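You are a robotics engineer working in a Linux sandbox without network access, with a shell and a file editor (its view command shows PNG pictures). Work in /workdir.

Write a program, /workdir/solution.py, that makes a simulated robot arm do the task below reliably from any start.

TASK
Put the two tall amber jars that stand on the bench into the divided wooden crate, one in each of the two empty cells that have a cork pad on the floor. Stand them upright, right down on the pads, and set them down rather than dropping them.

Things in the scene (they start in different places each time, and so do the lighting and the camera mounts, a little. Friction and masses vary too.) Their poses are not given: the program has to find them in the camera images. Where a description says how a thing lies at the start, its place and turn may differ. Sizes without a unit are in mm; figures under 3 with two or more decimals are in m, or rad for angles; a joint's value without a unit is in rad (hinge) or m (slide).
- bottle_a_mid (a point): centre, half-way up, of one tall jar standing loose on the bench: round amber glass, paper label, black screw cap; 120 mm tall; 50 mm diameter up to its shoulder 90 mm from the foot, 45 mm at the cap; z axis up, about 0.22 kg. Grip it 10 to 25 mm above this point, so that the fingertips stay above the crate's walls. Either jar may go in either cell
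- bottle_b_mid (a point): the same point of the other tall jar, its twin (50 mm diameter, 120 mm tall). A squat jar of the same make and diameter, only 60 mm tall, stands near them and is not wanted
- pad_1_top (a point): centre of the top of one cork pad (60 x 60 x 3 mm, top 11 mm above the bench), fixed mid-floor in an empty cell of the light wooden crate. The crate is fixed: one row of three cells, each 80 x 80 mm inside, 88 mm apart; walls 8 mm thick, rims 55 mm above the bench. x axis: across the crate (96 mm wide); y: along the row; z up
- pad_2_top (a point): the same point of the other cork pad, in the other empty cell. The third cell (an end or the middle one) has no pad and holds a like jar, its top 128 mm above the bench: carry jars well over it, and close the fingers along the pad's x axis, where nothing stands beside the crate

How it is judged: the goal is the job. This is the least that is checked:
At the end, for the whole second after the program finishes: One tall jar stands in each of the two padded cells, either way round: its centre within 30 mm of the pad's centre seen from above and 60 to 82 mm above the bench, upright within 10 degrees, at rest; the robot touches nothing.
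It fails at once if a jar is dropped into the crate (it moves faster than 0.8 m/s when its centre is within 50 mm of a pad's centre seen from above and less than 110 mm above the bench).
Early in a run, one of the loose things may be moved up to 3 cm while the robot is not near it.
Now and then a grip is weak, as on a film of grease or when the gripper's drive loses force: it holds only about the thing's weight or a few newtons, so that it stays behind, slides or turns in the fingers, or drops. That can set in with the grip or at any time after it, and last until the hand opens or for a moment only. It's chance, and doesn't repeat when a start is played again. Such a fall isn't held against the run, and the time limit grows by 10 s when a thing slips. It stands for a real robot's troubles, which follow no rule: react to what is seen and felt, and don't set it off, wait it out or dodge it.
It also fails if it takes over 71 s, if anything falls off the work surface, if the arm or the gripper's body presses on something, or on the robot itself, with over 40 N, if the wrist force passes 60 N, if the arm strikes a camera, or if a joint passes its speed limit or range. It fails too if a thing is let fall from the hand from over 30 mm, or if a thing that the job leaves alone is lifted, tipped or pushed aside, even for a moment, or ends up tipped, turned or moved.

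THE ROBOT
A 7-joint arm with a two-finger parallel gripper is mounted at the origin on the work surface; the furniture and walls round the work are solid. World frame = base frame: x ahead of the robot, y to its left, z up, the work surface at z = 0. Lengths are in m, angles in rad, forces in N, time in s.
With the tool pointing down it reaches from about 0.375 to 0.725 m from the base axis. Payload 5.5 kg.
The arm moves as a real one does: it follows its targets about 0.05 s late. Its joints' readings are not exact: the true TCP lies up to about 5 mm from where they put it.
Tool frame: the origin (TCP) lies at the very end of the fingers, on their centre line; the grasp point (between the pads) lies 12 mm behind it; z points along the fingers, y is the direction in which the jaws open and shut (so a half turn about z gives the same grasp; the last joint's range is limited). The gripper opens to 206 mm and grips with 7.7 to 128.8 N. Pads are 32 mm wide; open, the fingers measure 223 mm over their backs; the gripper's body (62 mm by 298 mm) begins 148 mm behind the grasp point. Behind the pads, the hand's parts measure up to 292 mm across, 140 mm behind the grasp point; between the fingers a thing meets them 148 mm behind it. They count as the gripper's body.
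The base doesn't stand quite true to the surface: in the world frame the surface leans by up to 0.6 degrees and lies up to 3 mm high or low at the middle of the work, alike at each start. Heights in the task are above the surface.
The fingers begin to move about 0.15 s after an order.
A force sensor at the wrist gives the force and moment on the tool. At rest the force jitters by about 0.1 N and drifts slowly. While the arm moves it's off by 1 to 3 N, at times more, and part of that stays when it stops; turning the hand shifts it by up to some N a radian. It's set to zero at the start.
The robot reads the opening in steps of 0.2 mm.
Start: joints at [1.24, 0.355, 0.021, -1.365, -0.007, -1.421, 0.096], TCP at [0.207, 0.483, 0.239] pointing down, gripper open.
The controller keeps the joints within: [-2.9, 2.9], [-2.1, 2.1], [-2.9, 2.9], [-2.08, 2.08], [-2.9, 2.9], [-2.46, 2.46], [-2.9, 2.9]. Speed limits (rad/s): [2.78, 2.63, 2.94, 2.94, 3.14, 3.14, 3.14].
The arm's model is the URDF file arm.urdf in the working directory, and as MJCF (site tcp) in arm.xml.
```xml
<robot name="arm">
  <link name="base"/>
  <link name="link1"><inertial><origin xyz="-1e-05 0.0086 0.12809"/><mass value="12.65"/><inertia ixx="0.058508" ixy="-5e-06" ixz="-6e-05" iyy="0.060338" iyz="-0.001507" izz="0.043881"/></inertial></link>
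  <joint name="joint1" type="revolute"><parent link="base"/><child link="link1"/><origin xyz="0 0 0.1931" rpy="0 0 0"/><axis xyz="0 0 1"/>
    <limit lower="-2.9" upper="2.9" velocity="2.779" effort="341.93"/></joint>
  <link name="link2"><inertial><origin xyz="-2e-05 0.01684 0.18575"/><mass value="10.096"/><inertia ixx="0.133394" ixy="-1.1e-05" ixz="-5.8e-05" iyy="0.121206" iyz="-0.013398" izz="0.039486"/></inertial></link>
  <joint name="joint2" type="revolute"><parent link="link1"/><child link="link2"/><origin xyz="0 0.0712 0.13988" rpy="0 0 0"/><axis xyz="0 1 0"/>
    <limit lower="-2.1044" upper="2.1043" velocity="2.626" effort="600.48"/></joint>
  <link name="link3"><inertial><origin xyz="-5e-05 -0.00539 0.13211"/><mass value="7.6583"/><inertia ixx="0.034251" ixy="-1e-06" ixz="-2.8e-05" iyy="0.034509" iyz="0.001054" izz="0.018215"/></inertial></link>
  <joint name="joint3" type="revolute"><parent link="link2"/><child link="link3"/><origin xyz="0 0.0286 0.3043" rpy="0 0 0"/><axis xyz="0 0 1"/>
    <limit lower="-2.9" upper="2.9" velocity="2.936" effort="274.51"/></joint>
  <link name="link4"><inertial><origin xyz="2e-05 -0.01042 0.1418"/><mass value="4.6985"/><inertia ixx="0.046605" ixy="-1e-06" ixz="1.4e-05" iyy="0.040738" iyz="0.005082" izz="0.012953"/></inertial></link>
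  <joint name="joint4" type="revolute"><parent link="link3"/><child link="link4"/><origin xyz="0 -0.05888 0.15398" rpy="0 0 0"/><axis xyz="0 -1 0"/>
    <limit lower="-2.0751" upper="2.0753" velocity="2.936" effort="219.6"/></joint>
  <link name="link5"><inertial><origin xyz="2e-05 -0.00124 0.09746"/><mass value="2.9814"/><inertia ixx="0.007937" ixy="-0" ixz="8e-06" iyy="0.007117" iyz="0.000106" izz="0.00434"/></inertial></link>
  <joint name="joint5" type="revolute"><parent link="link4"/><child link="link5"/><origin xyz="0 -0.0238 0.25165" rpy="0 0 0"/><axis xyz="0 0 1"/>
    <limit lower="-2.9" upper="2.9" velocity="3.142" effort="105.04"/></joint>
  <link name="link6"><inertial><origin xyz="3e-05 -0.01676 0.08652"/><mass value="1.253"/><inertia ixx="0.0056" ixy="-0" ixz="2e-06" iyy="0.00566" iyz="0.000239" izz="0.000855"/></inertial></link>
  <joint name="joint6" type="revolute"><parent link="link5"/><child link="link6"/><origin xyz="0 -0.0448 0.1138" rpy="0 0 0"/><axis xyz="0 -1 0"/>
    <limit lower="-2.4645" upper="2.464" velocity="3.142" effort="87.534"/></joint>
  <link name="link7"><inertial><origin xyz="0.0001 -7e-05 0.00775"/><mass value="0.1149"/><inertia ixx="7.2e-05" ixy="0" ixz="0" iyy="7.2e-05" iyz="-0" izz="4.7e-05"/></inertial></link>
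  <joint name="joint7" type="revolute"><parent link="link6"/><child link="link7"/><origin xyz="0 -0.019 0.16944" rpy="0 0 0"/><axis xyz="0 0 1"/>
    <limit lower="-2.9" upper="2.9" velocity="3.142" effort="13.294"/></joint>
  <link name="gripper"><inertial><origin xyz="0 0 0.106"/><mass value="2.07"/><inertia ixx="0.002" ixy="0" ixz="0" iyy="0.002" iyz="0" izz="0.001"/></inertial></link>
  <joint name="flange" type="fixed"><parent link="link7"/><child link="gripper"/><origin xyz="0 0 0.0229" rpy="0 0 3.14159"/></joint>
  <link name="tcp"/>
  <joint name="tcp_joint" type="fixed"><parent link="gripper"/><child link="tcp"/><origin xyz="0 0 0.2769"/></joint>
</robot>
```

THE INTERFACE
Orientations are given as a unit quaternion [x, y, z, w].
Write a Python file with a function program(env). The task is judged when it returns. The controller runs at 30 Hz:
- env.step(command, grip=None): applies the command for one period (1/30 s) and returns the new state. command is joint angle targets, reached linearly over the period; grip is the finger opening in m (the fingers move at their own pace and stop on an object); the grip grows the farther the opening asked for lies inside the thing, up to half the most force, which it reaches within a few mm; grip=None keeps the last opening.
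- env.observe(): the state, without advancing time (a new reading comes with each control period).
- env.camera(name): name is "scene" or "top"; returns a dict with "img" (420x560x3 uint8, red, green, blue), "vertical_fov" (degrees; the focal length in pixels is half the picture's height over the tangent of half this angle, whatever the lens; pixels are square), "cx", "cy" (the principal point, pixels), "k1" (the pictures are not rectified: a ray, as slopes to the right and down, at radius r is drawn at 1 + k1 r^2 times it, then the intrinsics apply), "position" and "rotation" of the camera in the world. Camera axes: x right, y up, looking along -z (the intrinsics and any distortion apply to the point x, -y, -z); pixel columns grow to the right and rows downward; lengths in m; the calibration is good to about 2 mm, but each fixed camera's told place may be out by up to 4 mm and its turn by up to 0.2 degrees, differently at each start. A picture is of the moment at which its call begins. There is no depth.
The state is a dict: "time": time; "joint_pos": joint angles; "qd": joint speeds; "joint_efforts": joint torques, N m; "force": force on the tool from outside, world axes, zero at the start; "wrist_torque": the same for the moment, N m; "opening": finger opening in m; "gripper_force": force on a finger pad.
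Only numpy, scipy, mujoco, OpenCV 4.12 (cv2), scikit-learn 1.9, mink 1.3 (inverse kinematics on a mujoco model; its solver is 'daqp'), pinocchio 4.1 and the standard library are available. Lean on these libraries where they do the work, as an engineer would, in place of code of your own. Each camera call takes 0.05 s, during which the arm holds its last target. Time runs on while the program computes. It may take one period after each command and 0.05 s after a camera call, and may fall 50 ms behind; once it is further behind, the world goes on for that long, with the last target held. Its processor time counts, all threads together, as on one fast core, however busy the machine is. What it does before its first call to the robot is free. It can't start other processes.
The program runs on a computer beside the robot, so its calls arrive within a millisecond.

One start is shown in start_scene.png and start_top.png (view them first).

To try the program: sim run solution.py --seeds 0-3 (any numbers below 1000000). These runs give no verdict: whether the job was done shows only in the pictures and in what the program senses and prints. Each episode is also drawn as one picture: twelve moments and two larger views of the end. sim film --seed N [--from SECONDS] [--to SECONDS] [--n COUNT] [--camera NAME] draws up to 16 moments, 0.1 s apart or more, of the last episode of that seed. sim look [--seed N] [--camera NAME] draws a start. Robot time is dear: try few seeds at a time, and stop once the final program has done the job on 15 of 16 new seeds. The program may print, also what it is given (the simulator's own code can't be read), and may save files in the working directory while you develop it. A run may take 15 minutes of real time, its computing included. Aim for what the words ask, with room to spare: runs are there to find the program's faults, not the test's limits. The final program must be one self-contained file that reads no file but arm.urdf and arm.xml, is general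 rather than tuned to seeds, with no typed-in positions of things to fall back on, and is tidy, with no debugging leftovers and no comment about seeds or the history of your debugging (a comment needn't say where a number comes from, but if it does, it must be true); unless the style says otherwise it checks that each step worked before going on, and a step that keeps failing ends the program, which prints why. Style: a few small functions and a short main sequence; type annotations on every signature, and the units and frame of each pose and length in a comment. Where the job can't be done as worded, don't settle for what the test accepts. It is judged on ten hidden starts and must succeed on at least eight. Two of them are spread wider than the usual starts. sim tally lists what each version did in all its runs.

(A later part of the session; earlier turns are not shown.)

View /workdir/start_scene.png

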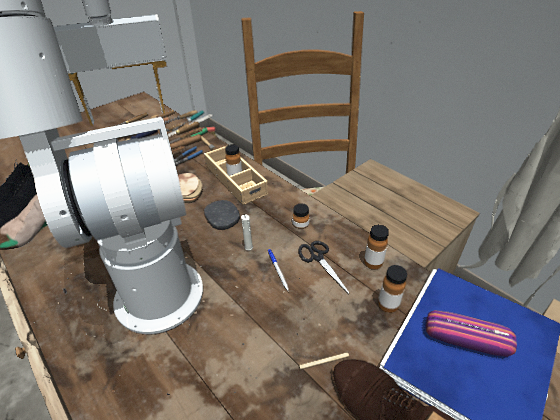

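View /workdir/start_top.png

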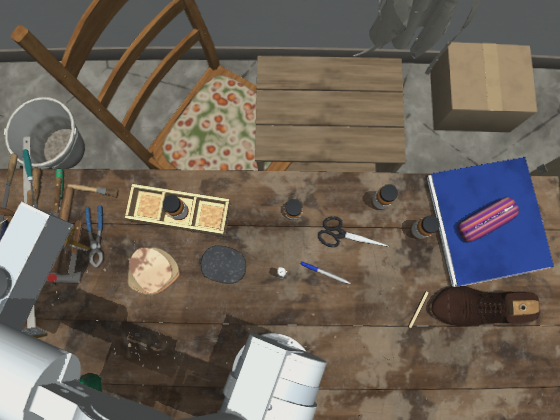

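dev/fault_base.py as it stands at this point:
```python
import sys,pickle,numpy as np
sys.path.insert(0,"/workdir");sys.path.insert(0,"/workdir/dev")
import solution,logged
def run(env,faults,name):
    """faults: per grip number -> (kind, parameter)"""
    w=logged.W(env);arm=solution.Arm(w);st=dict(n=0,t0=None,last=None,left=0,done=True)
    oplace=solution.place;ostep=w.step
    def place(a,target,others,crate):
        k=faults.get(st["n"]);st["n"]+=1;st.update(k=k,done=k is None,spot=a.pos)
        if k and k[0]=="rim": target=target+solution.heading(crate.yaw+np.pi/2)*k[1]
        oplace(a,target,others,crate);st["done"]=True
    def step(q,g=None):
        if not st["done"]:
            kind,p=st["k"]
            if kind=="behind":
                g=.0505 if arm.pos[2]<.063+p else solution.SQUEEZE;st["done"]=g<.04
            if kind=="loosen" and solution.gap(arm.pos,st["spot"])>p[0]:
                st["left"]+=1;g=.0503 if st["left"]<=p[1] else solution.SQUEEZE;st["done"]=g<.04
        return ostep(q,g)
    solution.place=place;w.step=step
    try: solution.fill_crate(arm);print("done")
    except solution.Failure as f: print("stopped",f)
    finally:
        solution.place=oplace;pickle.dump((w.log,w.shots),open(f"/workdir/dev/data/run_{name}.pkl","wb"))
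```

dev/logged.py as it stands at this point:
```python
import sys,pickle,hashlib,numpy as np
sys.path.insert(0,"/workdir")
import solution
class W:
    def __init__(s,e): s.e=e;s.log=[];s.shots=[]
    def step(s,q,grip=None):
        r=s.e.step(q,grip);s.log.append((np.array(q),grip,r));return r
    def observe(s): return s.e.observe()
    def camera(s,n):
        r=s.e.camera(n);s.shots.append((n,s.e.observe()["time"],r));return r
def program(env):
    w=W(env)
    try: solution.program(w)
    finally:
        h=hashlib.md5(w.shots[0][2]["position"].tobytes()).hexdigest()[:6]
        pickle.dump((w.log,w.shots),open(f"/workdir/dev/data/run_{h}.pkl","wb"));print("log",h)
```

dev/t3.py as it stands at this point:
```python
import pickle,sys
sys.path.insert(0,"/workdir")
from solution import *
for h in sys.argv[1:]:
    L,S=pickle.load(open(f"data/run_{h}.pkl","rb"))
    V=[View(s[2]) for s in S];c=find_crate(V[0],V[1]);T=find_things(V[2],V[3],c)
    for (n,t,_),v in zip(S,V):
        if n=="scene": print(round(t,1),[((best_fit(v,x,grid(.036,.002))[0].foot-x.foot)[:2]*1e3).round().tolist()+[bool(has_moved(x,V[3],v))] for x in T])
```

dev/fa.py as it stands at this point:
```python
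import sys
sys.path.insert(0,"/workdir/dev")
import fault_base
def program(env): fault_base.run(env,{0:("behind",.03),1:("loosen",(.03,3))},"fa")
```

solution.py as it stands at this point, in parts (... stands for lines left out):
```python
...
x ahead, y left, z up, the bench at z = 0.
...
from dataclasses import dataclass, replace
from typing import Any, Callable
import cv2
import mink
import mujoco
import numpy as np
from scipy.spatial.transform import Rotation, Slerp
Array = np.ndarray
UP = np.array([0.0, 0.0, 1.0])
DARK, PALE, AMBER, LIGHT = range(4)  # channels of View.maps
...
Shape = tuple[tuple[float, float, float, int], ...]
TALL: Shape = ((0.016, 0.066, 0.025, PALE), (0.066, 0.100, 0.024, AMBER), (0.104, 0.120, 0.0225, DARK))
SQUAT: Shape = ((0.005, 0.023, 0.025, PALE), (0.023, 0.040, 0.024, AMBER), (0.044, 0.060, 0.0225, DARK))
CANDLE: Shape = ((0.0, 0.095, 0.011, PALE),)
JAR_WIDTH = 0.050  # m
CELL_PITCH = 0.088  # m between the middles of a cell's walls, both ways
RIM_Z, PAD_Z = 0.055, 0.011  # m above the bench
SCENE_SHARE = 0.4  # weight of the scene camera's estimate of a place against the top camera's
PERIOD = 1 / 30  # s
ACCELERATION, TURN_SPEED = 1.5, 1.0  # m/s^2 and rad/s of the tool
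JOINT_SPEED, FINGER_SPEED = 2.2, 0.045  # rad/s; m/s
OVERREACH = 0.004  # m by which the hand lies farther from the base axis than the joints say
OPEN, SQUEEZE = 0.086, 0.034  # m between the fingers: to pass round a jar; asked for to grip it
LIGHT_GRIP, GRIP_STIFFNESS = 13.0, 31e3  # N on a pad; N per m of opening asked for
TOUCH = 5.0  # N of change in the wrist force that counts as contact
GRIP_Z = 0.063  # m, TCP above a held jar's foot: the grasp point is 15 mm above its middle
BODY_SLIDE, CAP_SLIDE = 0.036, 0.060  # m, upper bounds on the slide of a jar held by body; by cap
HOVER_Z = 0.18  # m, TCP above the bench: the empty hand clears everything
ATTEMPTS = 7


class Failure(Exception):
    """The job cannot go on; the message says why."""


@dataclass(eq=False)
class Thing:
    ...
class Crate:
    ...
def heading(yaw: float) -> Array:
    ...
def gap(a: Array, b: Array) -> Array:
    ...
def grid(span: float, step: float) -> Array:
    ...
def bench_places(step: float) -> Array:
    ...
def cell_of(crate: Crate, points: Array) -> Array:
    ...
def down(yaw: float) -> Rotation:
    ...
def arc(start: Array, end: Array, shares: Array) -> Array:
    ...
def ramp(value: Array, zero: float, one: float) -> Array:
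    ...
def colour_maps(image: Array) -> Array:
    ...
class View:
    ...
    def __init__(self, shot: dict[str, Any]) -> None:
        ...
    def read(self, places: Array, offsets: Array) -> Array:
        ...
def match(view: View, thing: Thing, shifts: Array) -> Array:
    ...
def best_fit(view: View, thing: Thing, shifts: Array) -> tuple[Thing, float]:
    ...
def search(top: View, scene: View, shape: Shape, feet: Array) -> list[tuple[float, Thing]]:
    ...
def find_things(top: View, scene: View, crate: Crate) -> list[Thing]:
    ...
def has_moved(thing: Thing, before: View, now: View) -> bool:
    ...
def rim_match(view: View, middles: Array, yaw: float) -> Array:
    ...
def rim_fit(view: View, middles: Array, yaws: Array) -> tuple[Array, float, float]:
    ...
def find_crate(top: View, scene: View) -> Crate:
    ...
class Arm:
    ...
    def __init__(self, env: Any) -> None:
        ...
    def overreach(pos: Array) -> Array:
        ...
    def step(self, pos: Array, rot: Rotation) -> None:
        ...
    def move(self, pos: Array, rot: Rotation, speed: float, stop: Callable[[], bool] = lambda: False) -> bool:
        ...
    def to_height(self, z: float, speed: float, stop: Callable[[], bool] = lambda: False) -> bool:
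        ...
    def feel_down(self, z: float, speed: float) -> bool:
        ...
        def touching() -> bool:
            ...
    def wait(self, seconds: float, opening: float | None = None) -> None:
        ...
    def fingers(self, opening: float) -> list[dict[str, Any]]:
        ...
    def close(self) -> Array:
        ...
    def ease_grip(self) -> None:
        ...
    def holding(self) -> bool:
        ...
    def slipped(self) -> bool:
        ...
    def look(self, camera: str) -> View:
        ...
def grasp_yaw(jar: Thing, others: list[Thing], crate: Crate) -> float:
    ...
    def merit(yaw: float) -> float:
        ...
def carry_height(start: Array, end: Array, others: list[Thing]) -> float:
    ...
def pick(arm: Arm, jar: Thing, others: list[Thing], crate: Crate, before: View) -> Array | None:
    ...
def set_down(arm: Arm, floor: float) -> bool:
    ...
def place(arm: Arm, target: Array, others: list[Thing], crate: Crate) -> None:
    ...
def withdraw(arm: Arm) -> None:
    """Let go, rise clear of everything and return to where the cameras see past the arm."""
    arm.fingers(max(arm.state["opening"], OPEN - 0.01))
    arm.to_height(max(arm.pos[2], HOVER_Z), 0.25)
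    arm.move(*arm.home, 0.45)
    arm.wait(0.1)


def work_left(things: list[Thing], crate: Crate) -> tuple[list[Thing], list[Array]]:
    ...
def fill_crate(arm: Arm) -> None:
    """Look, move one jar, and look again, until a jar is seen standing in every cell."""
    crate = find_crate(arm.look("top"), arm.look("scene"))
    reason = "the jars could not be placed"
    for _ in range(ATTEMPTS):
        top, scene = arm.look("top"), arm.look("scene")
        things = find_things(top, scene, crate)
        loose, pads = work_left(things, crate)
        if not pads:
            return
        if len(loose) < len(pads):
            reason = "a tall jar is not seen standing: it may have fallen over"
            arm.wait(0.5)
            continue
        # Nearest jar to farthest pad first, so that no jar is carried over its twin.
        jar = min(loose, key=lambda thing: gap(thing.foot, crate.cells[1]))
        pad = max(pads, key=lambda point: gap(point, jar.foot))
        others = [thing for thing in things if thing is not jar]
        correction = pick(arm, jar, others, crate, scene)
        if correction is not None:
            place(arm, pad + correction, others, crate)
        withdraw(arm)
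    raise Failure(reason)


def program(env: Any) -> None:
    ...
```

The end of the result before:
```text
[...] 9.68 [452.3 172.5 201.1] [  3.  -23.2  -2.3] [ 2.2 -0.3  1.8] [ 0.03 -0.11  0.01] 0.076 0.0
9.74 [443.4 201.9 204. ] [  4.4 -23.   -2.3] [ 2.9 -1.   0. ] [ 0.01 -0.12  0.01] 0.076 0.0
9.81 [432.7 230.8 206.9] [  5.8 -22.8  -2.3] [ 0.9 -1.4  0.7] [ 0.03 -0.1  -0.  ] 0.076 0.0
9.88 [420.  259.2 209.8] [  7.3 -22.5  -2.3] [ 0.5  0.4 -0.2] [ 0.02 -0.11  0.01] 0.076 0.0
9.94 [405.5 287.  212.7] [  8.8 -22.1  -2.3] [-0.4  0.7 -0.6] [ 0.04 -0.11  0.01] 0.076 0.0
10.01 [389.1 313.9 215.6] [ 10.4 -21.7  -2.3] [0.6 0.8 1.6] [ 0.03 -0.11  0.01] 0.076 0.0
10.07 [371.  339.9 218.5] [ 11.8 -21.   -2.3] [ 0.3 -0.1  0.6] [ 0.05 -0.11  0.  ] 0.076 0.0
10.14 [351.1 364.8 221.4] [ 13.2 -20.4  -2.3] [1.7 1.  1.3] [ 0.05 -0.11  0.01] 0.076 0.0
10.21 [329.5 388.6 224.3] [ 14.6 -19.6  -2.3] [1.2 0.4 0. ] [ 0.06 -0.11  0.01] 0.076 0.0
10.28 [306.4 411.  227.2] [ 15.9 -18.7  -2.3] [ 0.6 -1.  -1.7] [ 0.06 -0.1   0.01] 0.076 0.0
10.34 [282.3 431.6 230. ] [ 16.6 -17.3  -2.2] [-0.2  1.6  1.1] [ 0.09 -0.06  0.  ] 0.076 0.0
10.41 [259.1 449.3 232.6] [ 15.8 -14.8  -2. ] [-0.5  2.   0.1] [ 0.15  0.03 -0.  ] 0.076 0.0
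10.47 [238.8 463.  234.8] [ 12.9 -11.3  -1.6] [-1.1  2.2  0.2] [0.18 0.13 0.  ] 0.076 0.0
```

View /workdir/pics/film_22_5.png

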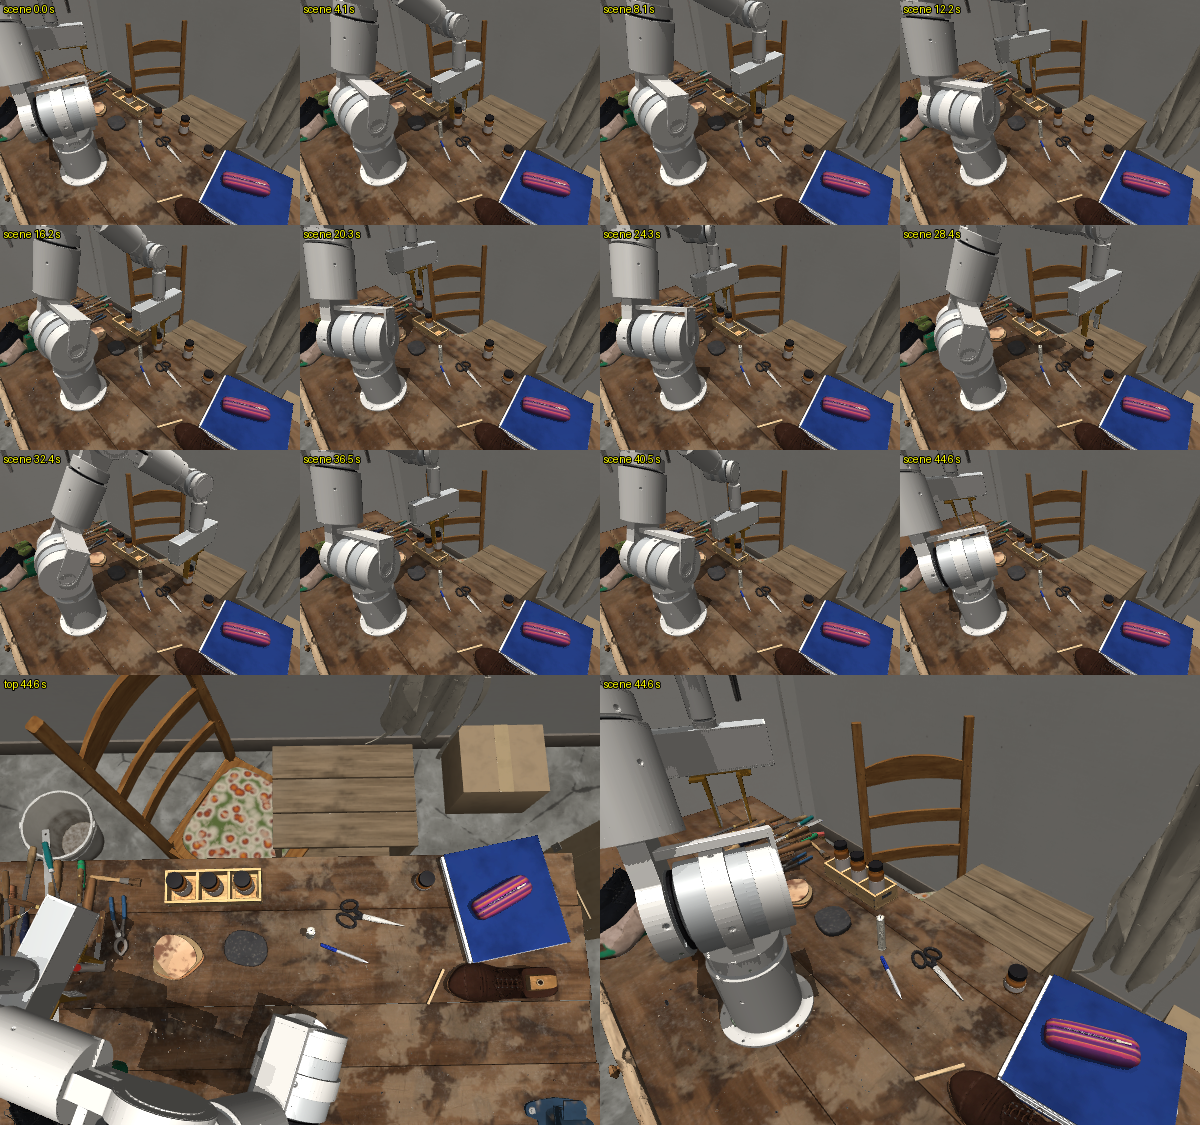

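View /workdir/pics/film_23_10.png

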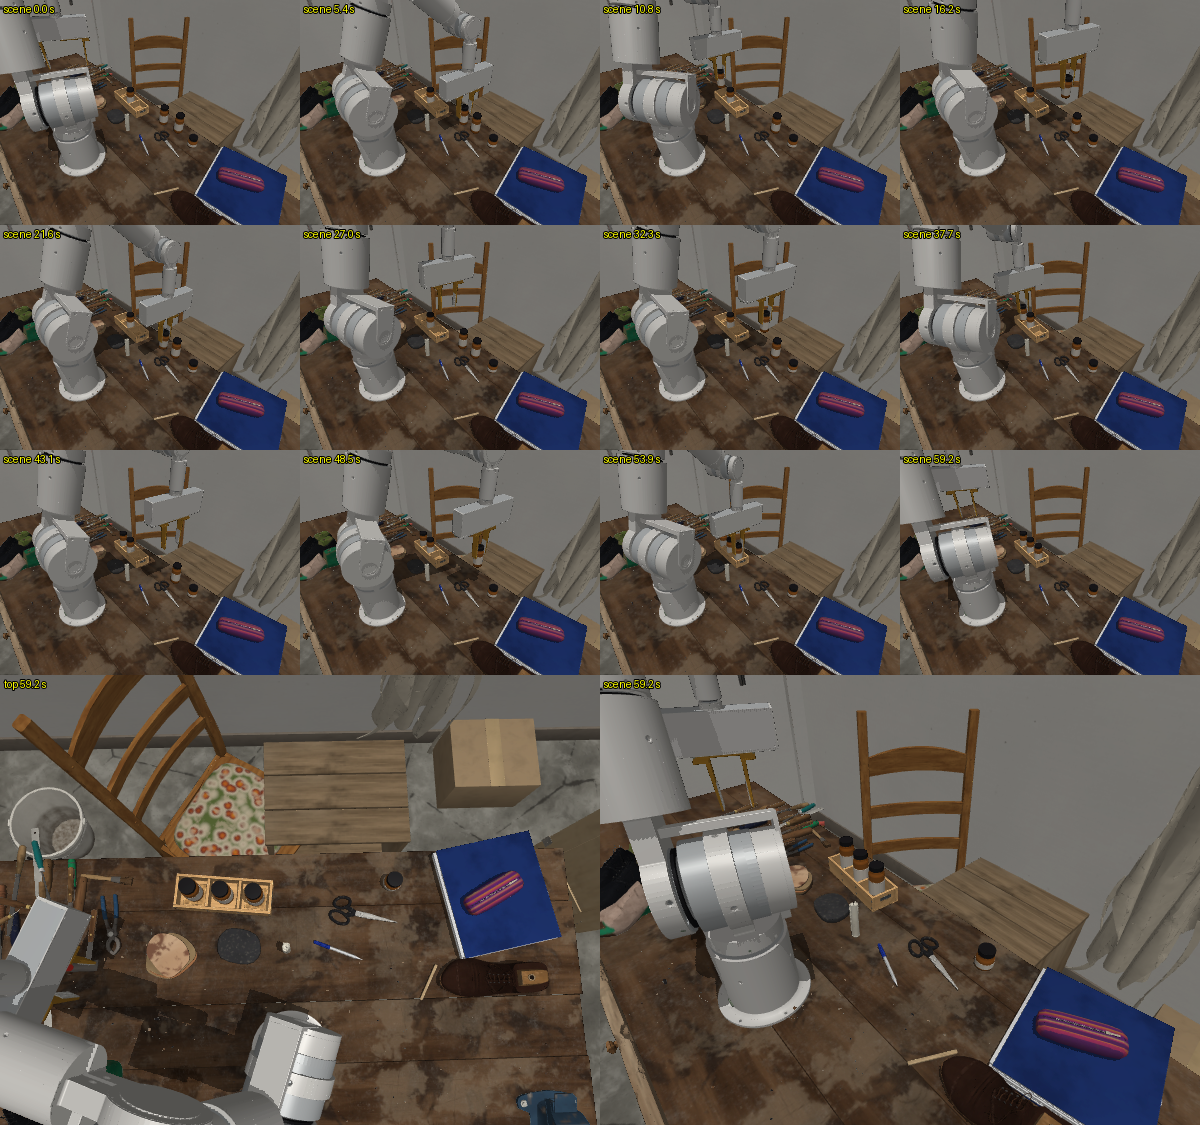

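```bash
cd /workdir; sed -i 's/arm.fingers(max(arm.state\["opening"\], OPEN - 0.01))/arm.fingers(OPEN)/; s/arm.to_height(max(arm.pos\[2\], HOVER_Z), 0.25)/arm.to_height(max(arm.pos[2], HOVER_Z), 0.15)/' solution.py
printf 'import sys\nsys.path.insert(0,"/workdir/dev")\nimport fault_base\ndef program(env): fault_base.run(env,{0:("loosen",(.04,10)),2:("loosen",(.11,10))},"fc")\n' > dev/fc.py; sim run dev/fc.py --seeds 9; sim run dev/fc.py --seeds 11
```

```text
seed 9: ran (17.62 s, 0.41 s of it while the program computed)
  peaks (forces smoothed over 0.04 s; joint_speed as a share of its limit): {'wrist_N': 3.8, 'joint_speed': 0.45}
  printed:
    jars off their cells' centres (mm): [1]
    the jar fell on the way
    jars off their cells' centres (mm): [13]
    jars off their cells' centres (mm): [13]
    jars off their cells' centres (mm): [12]
    jars off their cells' centres (mm): [13]
    jars off their cells' centres (mm): [12]
    jars off their cells' centres (mm): [13]
    stopped a tall jar is not seen standing: it may have fallen over
seed 9 drawn, picture: /workdir/pics/film_24_9.png
1 run
seed 11: ran (21.34 s, 0.78 s of it while the program computed)
  peaks (forces smoothed over 0.04 s; joint_speed as a share of its limit): {'wrist_N': 3.97, 'joint_speed': 0.43}
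  printed:
    jars off their cells' centres (mm): [1]
    something has moved since the last look
    jars off their cells' centres (mm): [1]
    the jar fell on the way
    jars off their cells' centres (mm): [1]
    jars off their cells' centres (mm): [1]
    jars off their cells' centres (mm): [1]
    jars off their cells' centres (mm): [1]
    jars off their cells' centres (mm): [1]
    stopped a tall jar is not seen standing: it may have fallen over
seed 11 drawn, picture: /workdir/pics/film_25_11.png
1 run
```

View /workdir/pics/film_24_9.png

View /workdir/pics/film_25_11.png

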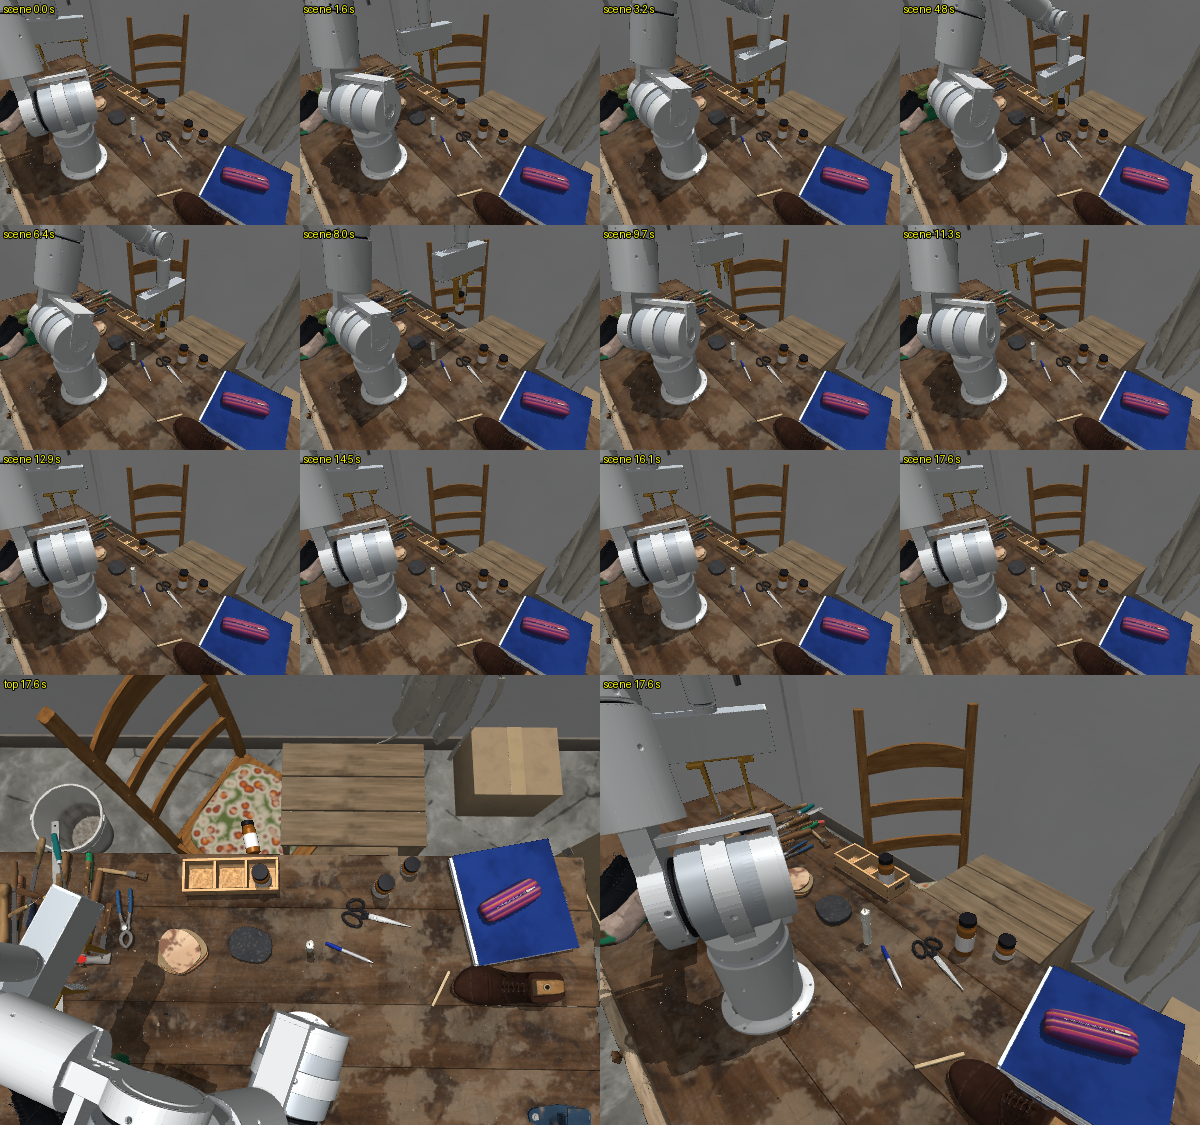

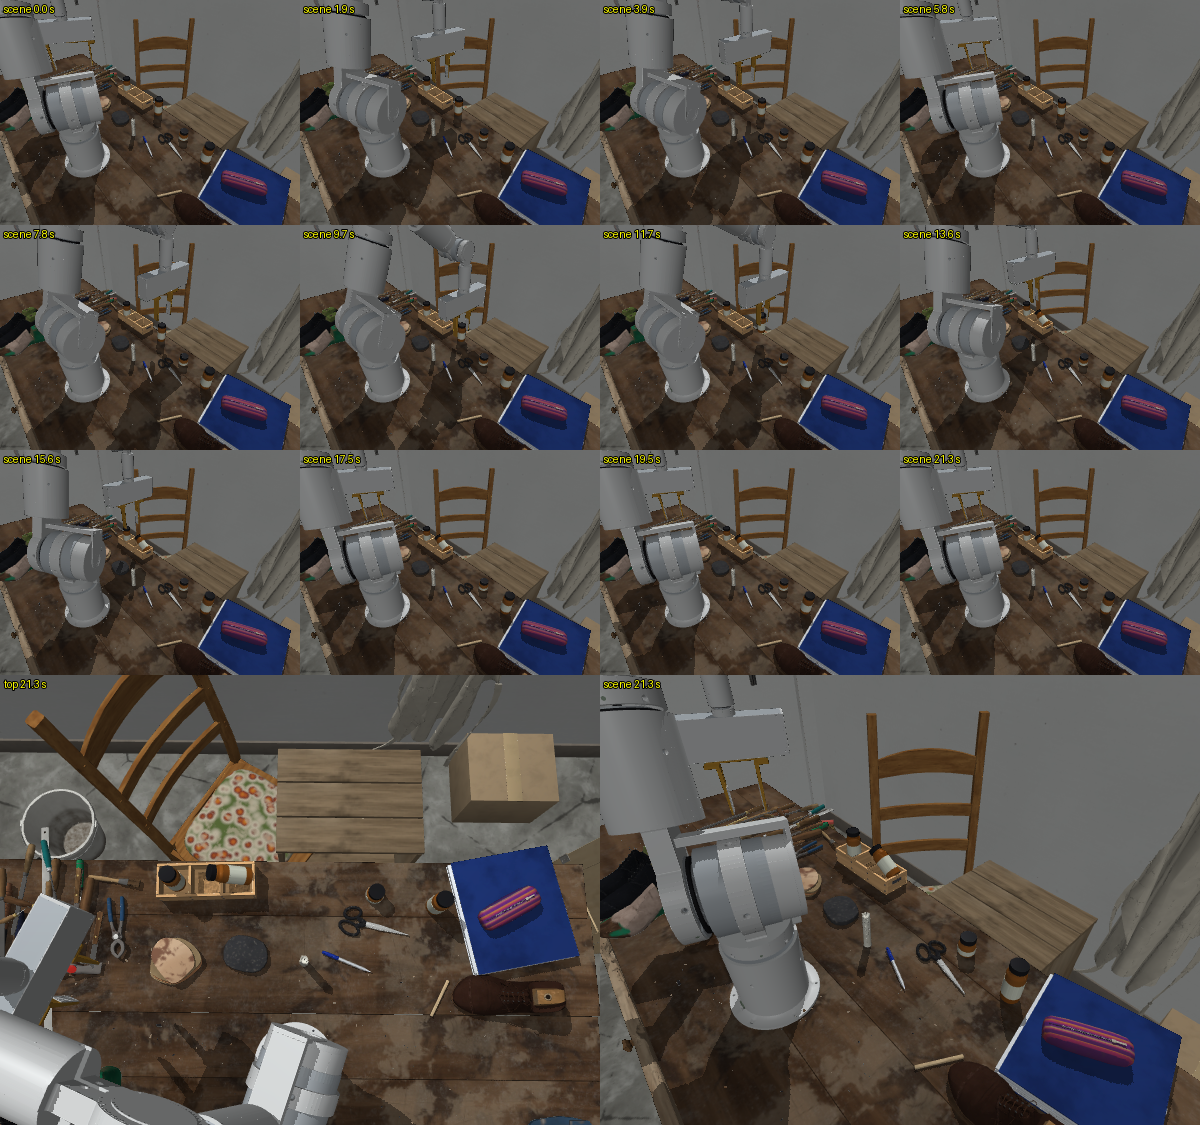

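```bash
cd /workdir; python3 - <<'E'
s=open("solution.py").read()
s=s.replace('''    reason = "the jars could not be placed"
    for _ in range(ATTEMPTS):''','''    for _ in range(ATTEMPTS):''')
s=s.replace('''            reason = "a tall jar is not seen standing: it may have fallen over"
''','''            print("a tall jar is not seen standing: it may have fallen over")
''')
s=s.replace("    raise Failure(reason)\n",'    raise Failure(f"a cell was still empty at the last of {ATTEMPTS} looks")\n')
s=s.replace("ATTEMPTS = 7\n","LOOKS = 8  # the most times the scene is surveyed; three are enough if nothing goes wrong\n").replace("ATTEMPTS","LOOKS")
open("solution.py","w").write(s)
E
sim run solution.py --seeds 100-107
```

```text
seed 100: ran (37.51 s, 0.34 s of it while the program computed)
  peaks (forces smoothed over 0.04 s; joint_speed as a share of its limit): {'wrist_N': 13.33, 'joint_speed': 0.46}
  printed:
    jars off their cells' centres (mm): [2]
    jars off their cells' centres (mm): [2, 3]
    jars off their cells' centres (mm): [3, 2, 3]
    done: a tall jar stands in every cell
seed 101: ran (36.73 s, 0.36 s of it while the program computed)
  peaks (forces smoothed over 0.04 s; joint_speed as a share of its limit): {'wrist_N': 16.76, 'joint_speed': 0.35}
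  printed:
    jars off their cells' centres (mm): [2]
    jars off their cells' centres (mm): [2, 3]
    jars off their cells' centres (mm): [2, 1, 3]
    done: a tall jar stands in every cell
seed 102: ran (44.48 s, 0.37 s of it while the program computed)
  peaks (forces smoothed over 0.04 s; joint_speed as a share of its limit): {'wrist_N': 17.5, 'joint_speed': 0.39}
  printed:
    jars off their cells' centres (mm): [1]
    something has moved since the last look
    jars off their cells' centres (mm): [1]
    jars off their cells' centres (mm): [1, 5]
    jars off their cells' centres (mm): [3, 1, 5]
    done: a tall jar stands in every cell
seed 103: ran (63.64 s, 0.36 s of it while the program computed)
  peaks (forces smoothed over 0.04 s; joint_speed as a share of its limit): {'wrist_N': 23.1, 'joint_speed': 0.5}
  printed:
    jars off their cells' centres (mm): [2]
    the jar stopped short of the pad: taking it back
    jars off their cells' centres (mm): [2]
    jars off their cells' centres (mm): [2, 1]
    jars off their cells' centres (mm): [2, 2, 1]
    done: a tall jar stands in every cell
seed 104: ran (37.76 s, 0.33 s of it while the program computed)
  peaks (forces smoothed over 0.04 s; joint_speed as a share of its limit): {'wrist_N': 15.21, 'joint_speed': 0.39}
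  printed:
    jars off their cells' centres (mm): [2]
    jars off their cells' centres (mm): [2, 1]
    jars off their cells' centres (mm): [3, 1, 1]
    done: a tall jar stands in every cell
seed 105: ran (37.52 s, 0.32 s of it while the program computed)
  peaks (forces smoothed over 0.04 s; joint_speed as a share of its limit): {'wrist_N': 17.45, 'joint_speed': 0.37}
  printed:
    jars off their cells' centres (mm): [1]
    jars off their cells' centres (mm): [4, 1]
    jars off their cells' centres (mm): [4, 4, 1]
    done: a tall jar stands in every cell
seed 106: ran (37.19 s, 0.33 s of it while the program computed)
  peaks (forces smoothed over 0.04 s; joint_speed as a share of its limit): {'wrist_N': 15.72, 'joint_speed': 0.37}
  printed:
    jars off their cells' centres (mm): [1]
    jars off their cells' centres (mm): [1, 2]
    jars off their cells' centres (mm): [2, 1, 2]
    done: a tall jar stands in every cell
seed 107: ran (40.31 s, 0.34 s of it while the program computed)
  peaks (forces smoothed over 0.04 s; joint_speed as a share of its limit): {'wrist_N': 13.32, 'joint_speed': 0.44}
  printed:
    jars off their cells' centres (mm): [1]
    jars off their cells' centres (mm): [1, 4]
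    jars off their cells' centres (mm): [1, 4, 4]
    done: a tall jar stands in every cell
seed 100 drawn, picture: /workdir/pics/film_33_100.png
seed 101 drawn, picture: /workdir/pics/film_33_101.png
seed 102 drawn, picture: /workdir/pics/film_33_102.png
seed 103 drawn, picture: /workdir/pics/film_33_103.png
seed 104 drawn, picture: /workdir/pics/film_33_104.png
seed 105 drawn, picture: /workdir/pics/film_33_105.png
seed 106 drawn, picture: /workdir/pics/film_33_106.png
seed 107 drawn, picture: /workdir/pics/film_33_107.png
8 run
```

```bash
cd /workdir; sim film --seed 103 --from 6 --to 16.5 --n 16 --camera scene; cat > dev/ends.py <<'E'
import sys,glob,cv2,numpy as np
t=[]
for s in sys.argv[1:]:
    im=cv2.imread(sorted(glob.glob(f"pics/film_*_{s}.png"),key=lambda p:int(p.split("_")[1]))[0])
    a=np.hstack([im[830:1010,110:490],im[800:980,770:1090]]);a=cv2.resize(a,None,fx=1.3,fy=1.3);cv2.putText(a,s,(5,25),0,.8,(0,255,255),2);t.append(a)
cv2.imwrite("dev/z.png",np.vstack([np.hstack(t[i:i+2]) for i in range(0,len(t),2)]))
E
python3 dev/ends.py $(seq 100 107); ls -t pics | head -2
```

View /workdir/dev/z.png

```text
picture: /workdir/pics/part_0_103.png
part_0_103.png
film_33_107.png
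```

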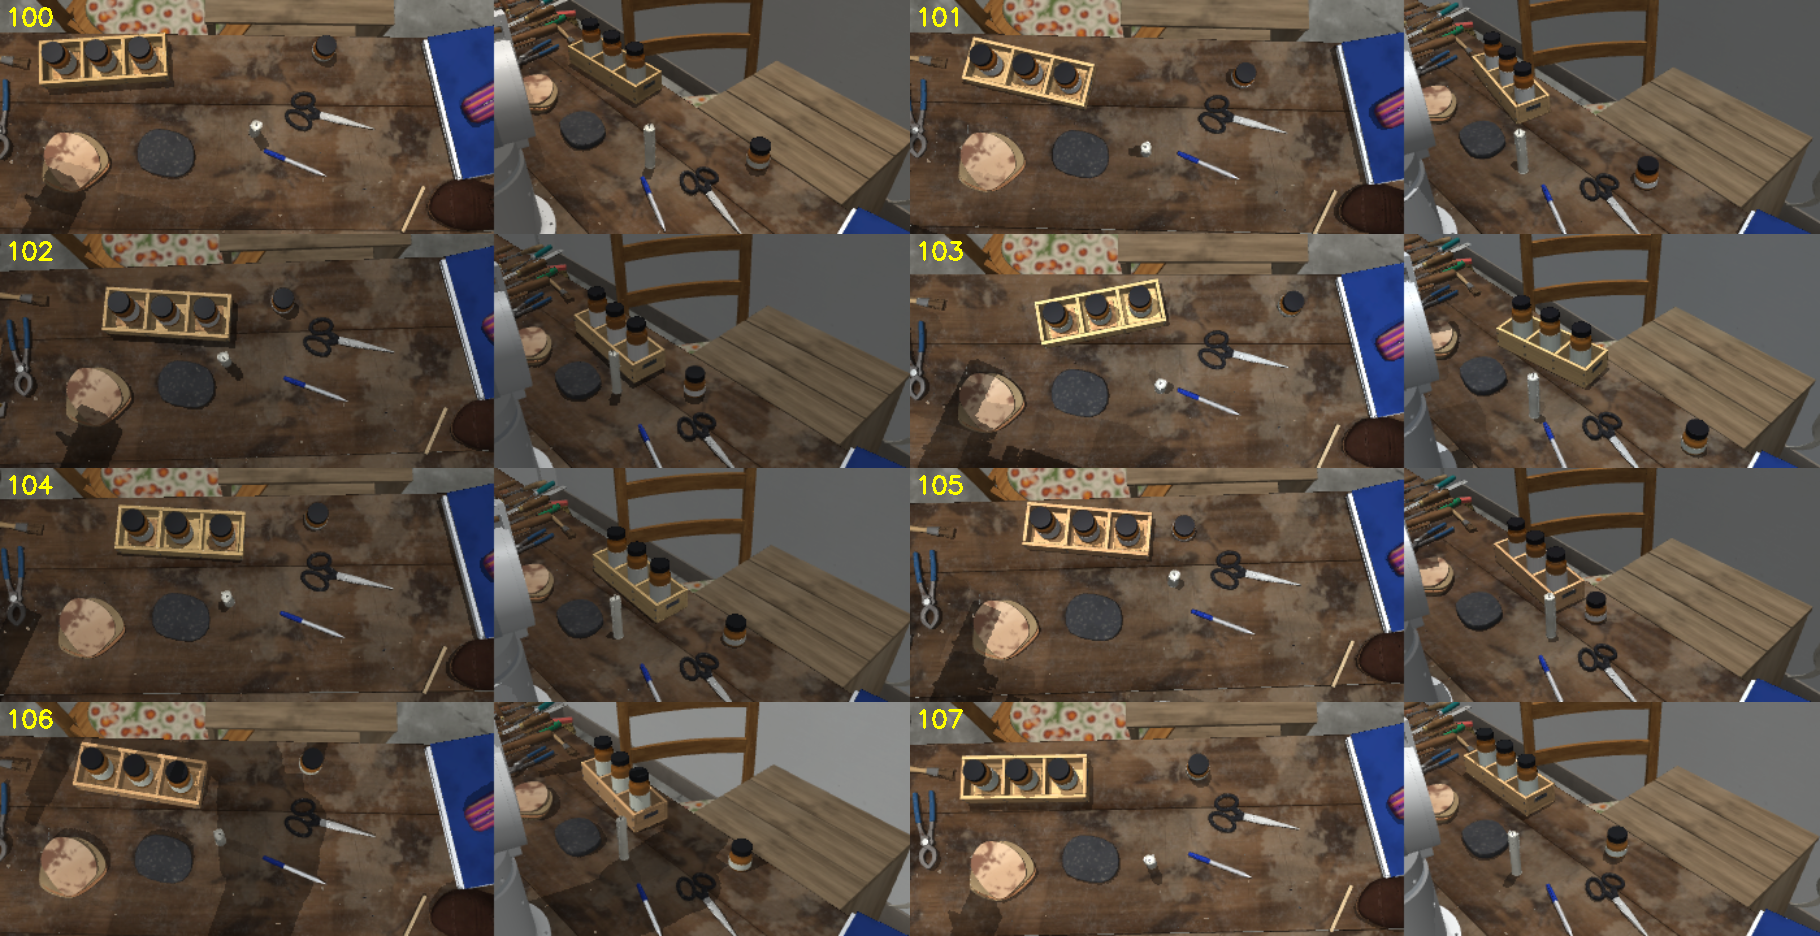

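View /workdir/pics/part_0_103.png

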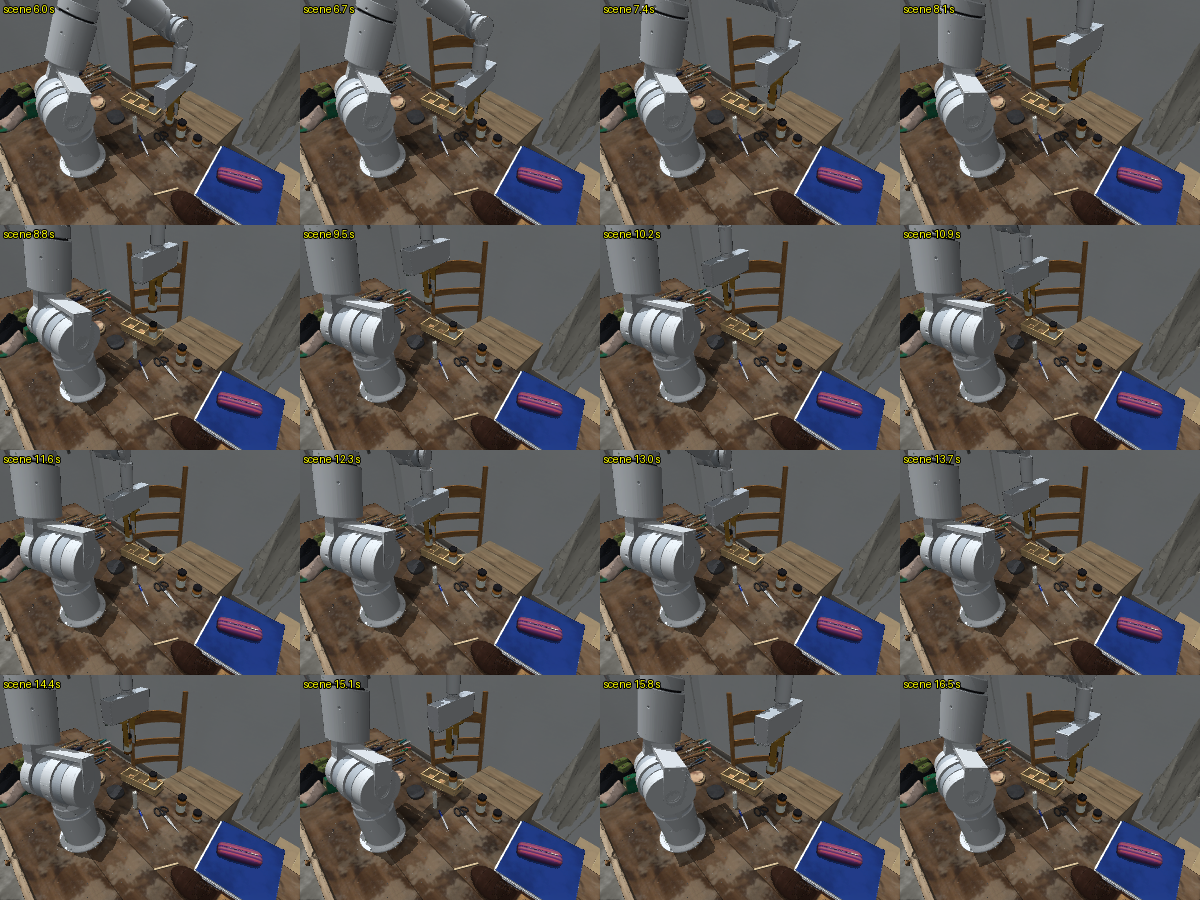

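```bash
cd /workdir; cp pics/film_33_103.png dev/first103.png; sim run dev/logged.py --seeds 103 | tee dev/o.txt; h=$(awk '/log /{print $2}' dev/o.txt); cd dev; python3 t3.py $h; cat > t7.py <<'E'
import pickle,sys
sys.path.insert(0,"/workdir")
from solution import *
L,S=pickle.load(open(f"data/run_{sys.argv[1]}.pkl","rb"))
V=[View(s[2]) for s in S];c=find_crate(V[0],V[1])
for i,(n,t,_) in enumerate(S):
    if n=="top": print(round(t,1),[(x.shape[-1][1],x.foot.round(3).tolist()) for x in find_things(V[i],V[i+1],c)])
cv2.imwrite("z.png",np.hstack([cv2.resize(S[i][2]["img"][130:290,250:420,::-1],None,fx=5,fy=5,interpolation=0) for i in (3,4)]))
E
python3 t7.py $h
```

View /workdir/dev/z.png

```text
seed 103: ran (63.9 s, 0.58 s of it while the program computed)
  peaks (forces smoothed over 0.04 s; joint_speed as a share of its limit): {'wrist_N': 23.5, 'joint_speed': 0.5}
  printed:
    jars off their cells' centres (mm): [2]
    the jar stopped short of the pad: taking it back
    jars off their cells' centres (mm): [2]
    jars off their cells' centres (mm): [2, 2]
    jars off their cells' centres (mm): [2, 2, 2]
    done: a tall jar stands in every cell
    log 128750
seed 103 drawn, picture: /workdir/pics/film_34_103.png
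1 run
0.1 [[-2.0, -6.0, False], [-2.0, -6.0, False], [-3.0, -8.0, False], [-2.0, -7.0, False], [-1.0, -6.0, False]]
0.7 [[-2.0, -6.0, False], [-2.0, -6.0, False], [-3.0, -8.0, False], [-3.0, -7.0, False], [-1.0, -5.0, False]]
2.9 [[-2.0, -6.0, False], [-1.0, -6.0, False], [-3.0, -7.0, False], [-2.0, -7.0, False], [-2.0, -7.0, False]]
26.1 [[-2.0, -6.0, False], [-8.0, 18.0, True], [-3.0, -8.0, False], [-2.0, -7.0, False], [-4.0, -9.0, False]]
28.4 [[-3.0, -6.0, False], [-7.0, 19.0, True], [-3.0, -8.0, False], [-2.0, -7.0, False], [-3.0, -8.0, False]]
44.0 [[-2.0, -6.0, False], [-1.0, 2.0, False], [-3.0, -8.0, False], [-2.0, -7.0, False], [-2.0, -7.0, False]]
46.5 [[-2.0, -6.0, False], [32.0, -24.0, True], [-3.0, -8.0, False], [-3.0, -7.0, False], [-4.0, -9.0, False]]
62.5 [[1.0, -1.0, False], [-1.0, 3.0, False], [-3.0, -8.0, False], [-3.0, -7.0, False], [-2.0, -6.0, False]]
0.1 [(0.12, [0.462, -0.228, 0.0]), (0.12, [0.501, -0.132, 0.0]), (0.12, [0.48, 0.011, 0.011]), (0.06, [0.485, -0.32, 0.0]), (0.095, [0.308, -0.026, 0.0])]
0.6 [(0.12, [0.462, -0.228, 0.0]), (0.12, [0.5, -0.133, 0.0]), (0.12, [0.48, 0.011, 0.011]), (0.06, [0.485, -0.32, 0.0]), (0.095, [0.308, -0.026, 0.0])]
26.0 [(0.12, [0.462, -0.228, 0.0]), (0.12, [0.494, -0.108, 0.0]), (0.12, [0.48, 0.011, 0.011]), (0.06, [0.485, -0.32, 0.0]), (0.095, [0.306, -0.028, 0.0])]
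44.0 [(0.12, [0.462, -0.228, 0.0]), (0.12, [0.48, 0.011, 0.011]), (0.12, [0.447, 0.187, 0.011]), (0.06, [0.485, -0.32, 0.0]), (0.095, [0.307, -0.027, 0.0])]
62.5 [(0.12, [0.48, 0.011, 0.011]), (0.12, [0.464, 0.1, 0.011]), (0.06, [0.485, -0.32, 0.0]), (0.12, [0.447, 0.187, 0.011]), (0.095, [0.308, -0.026, 0.0])]
```

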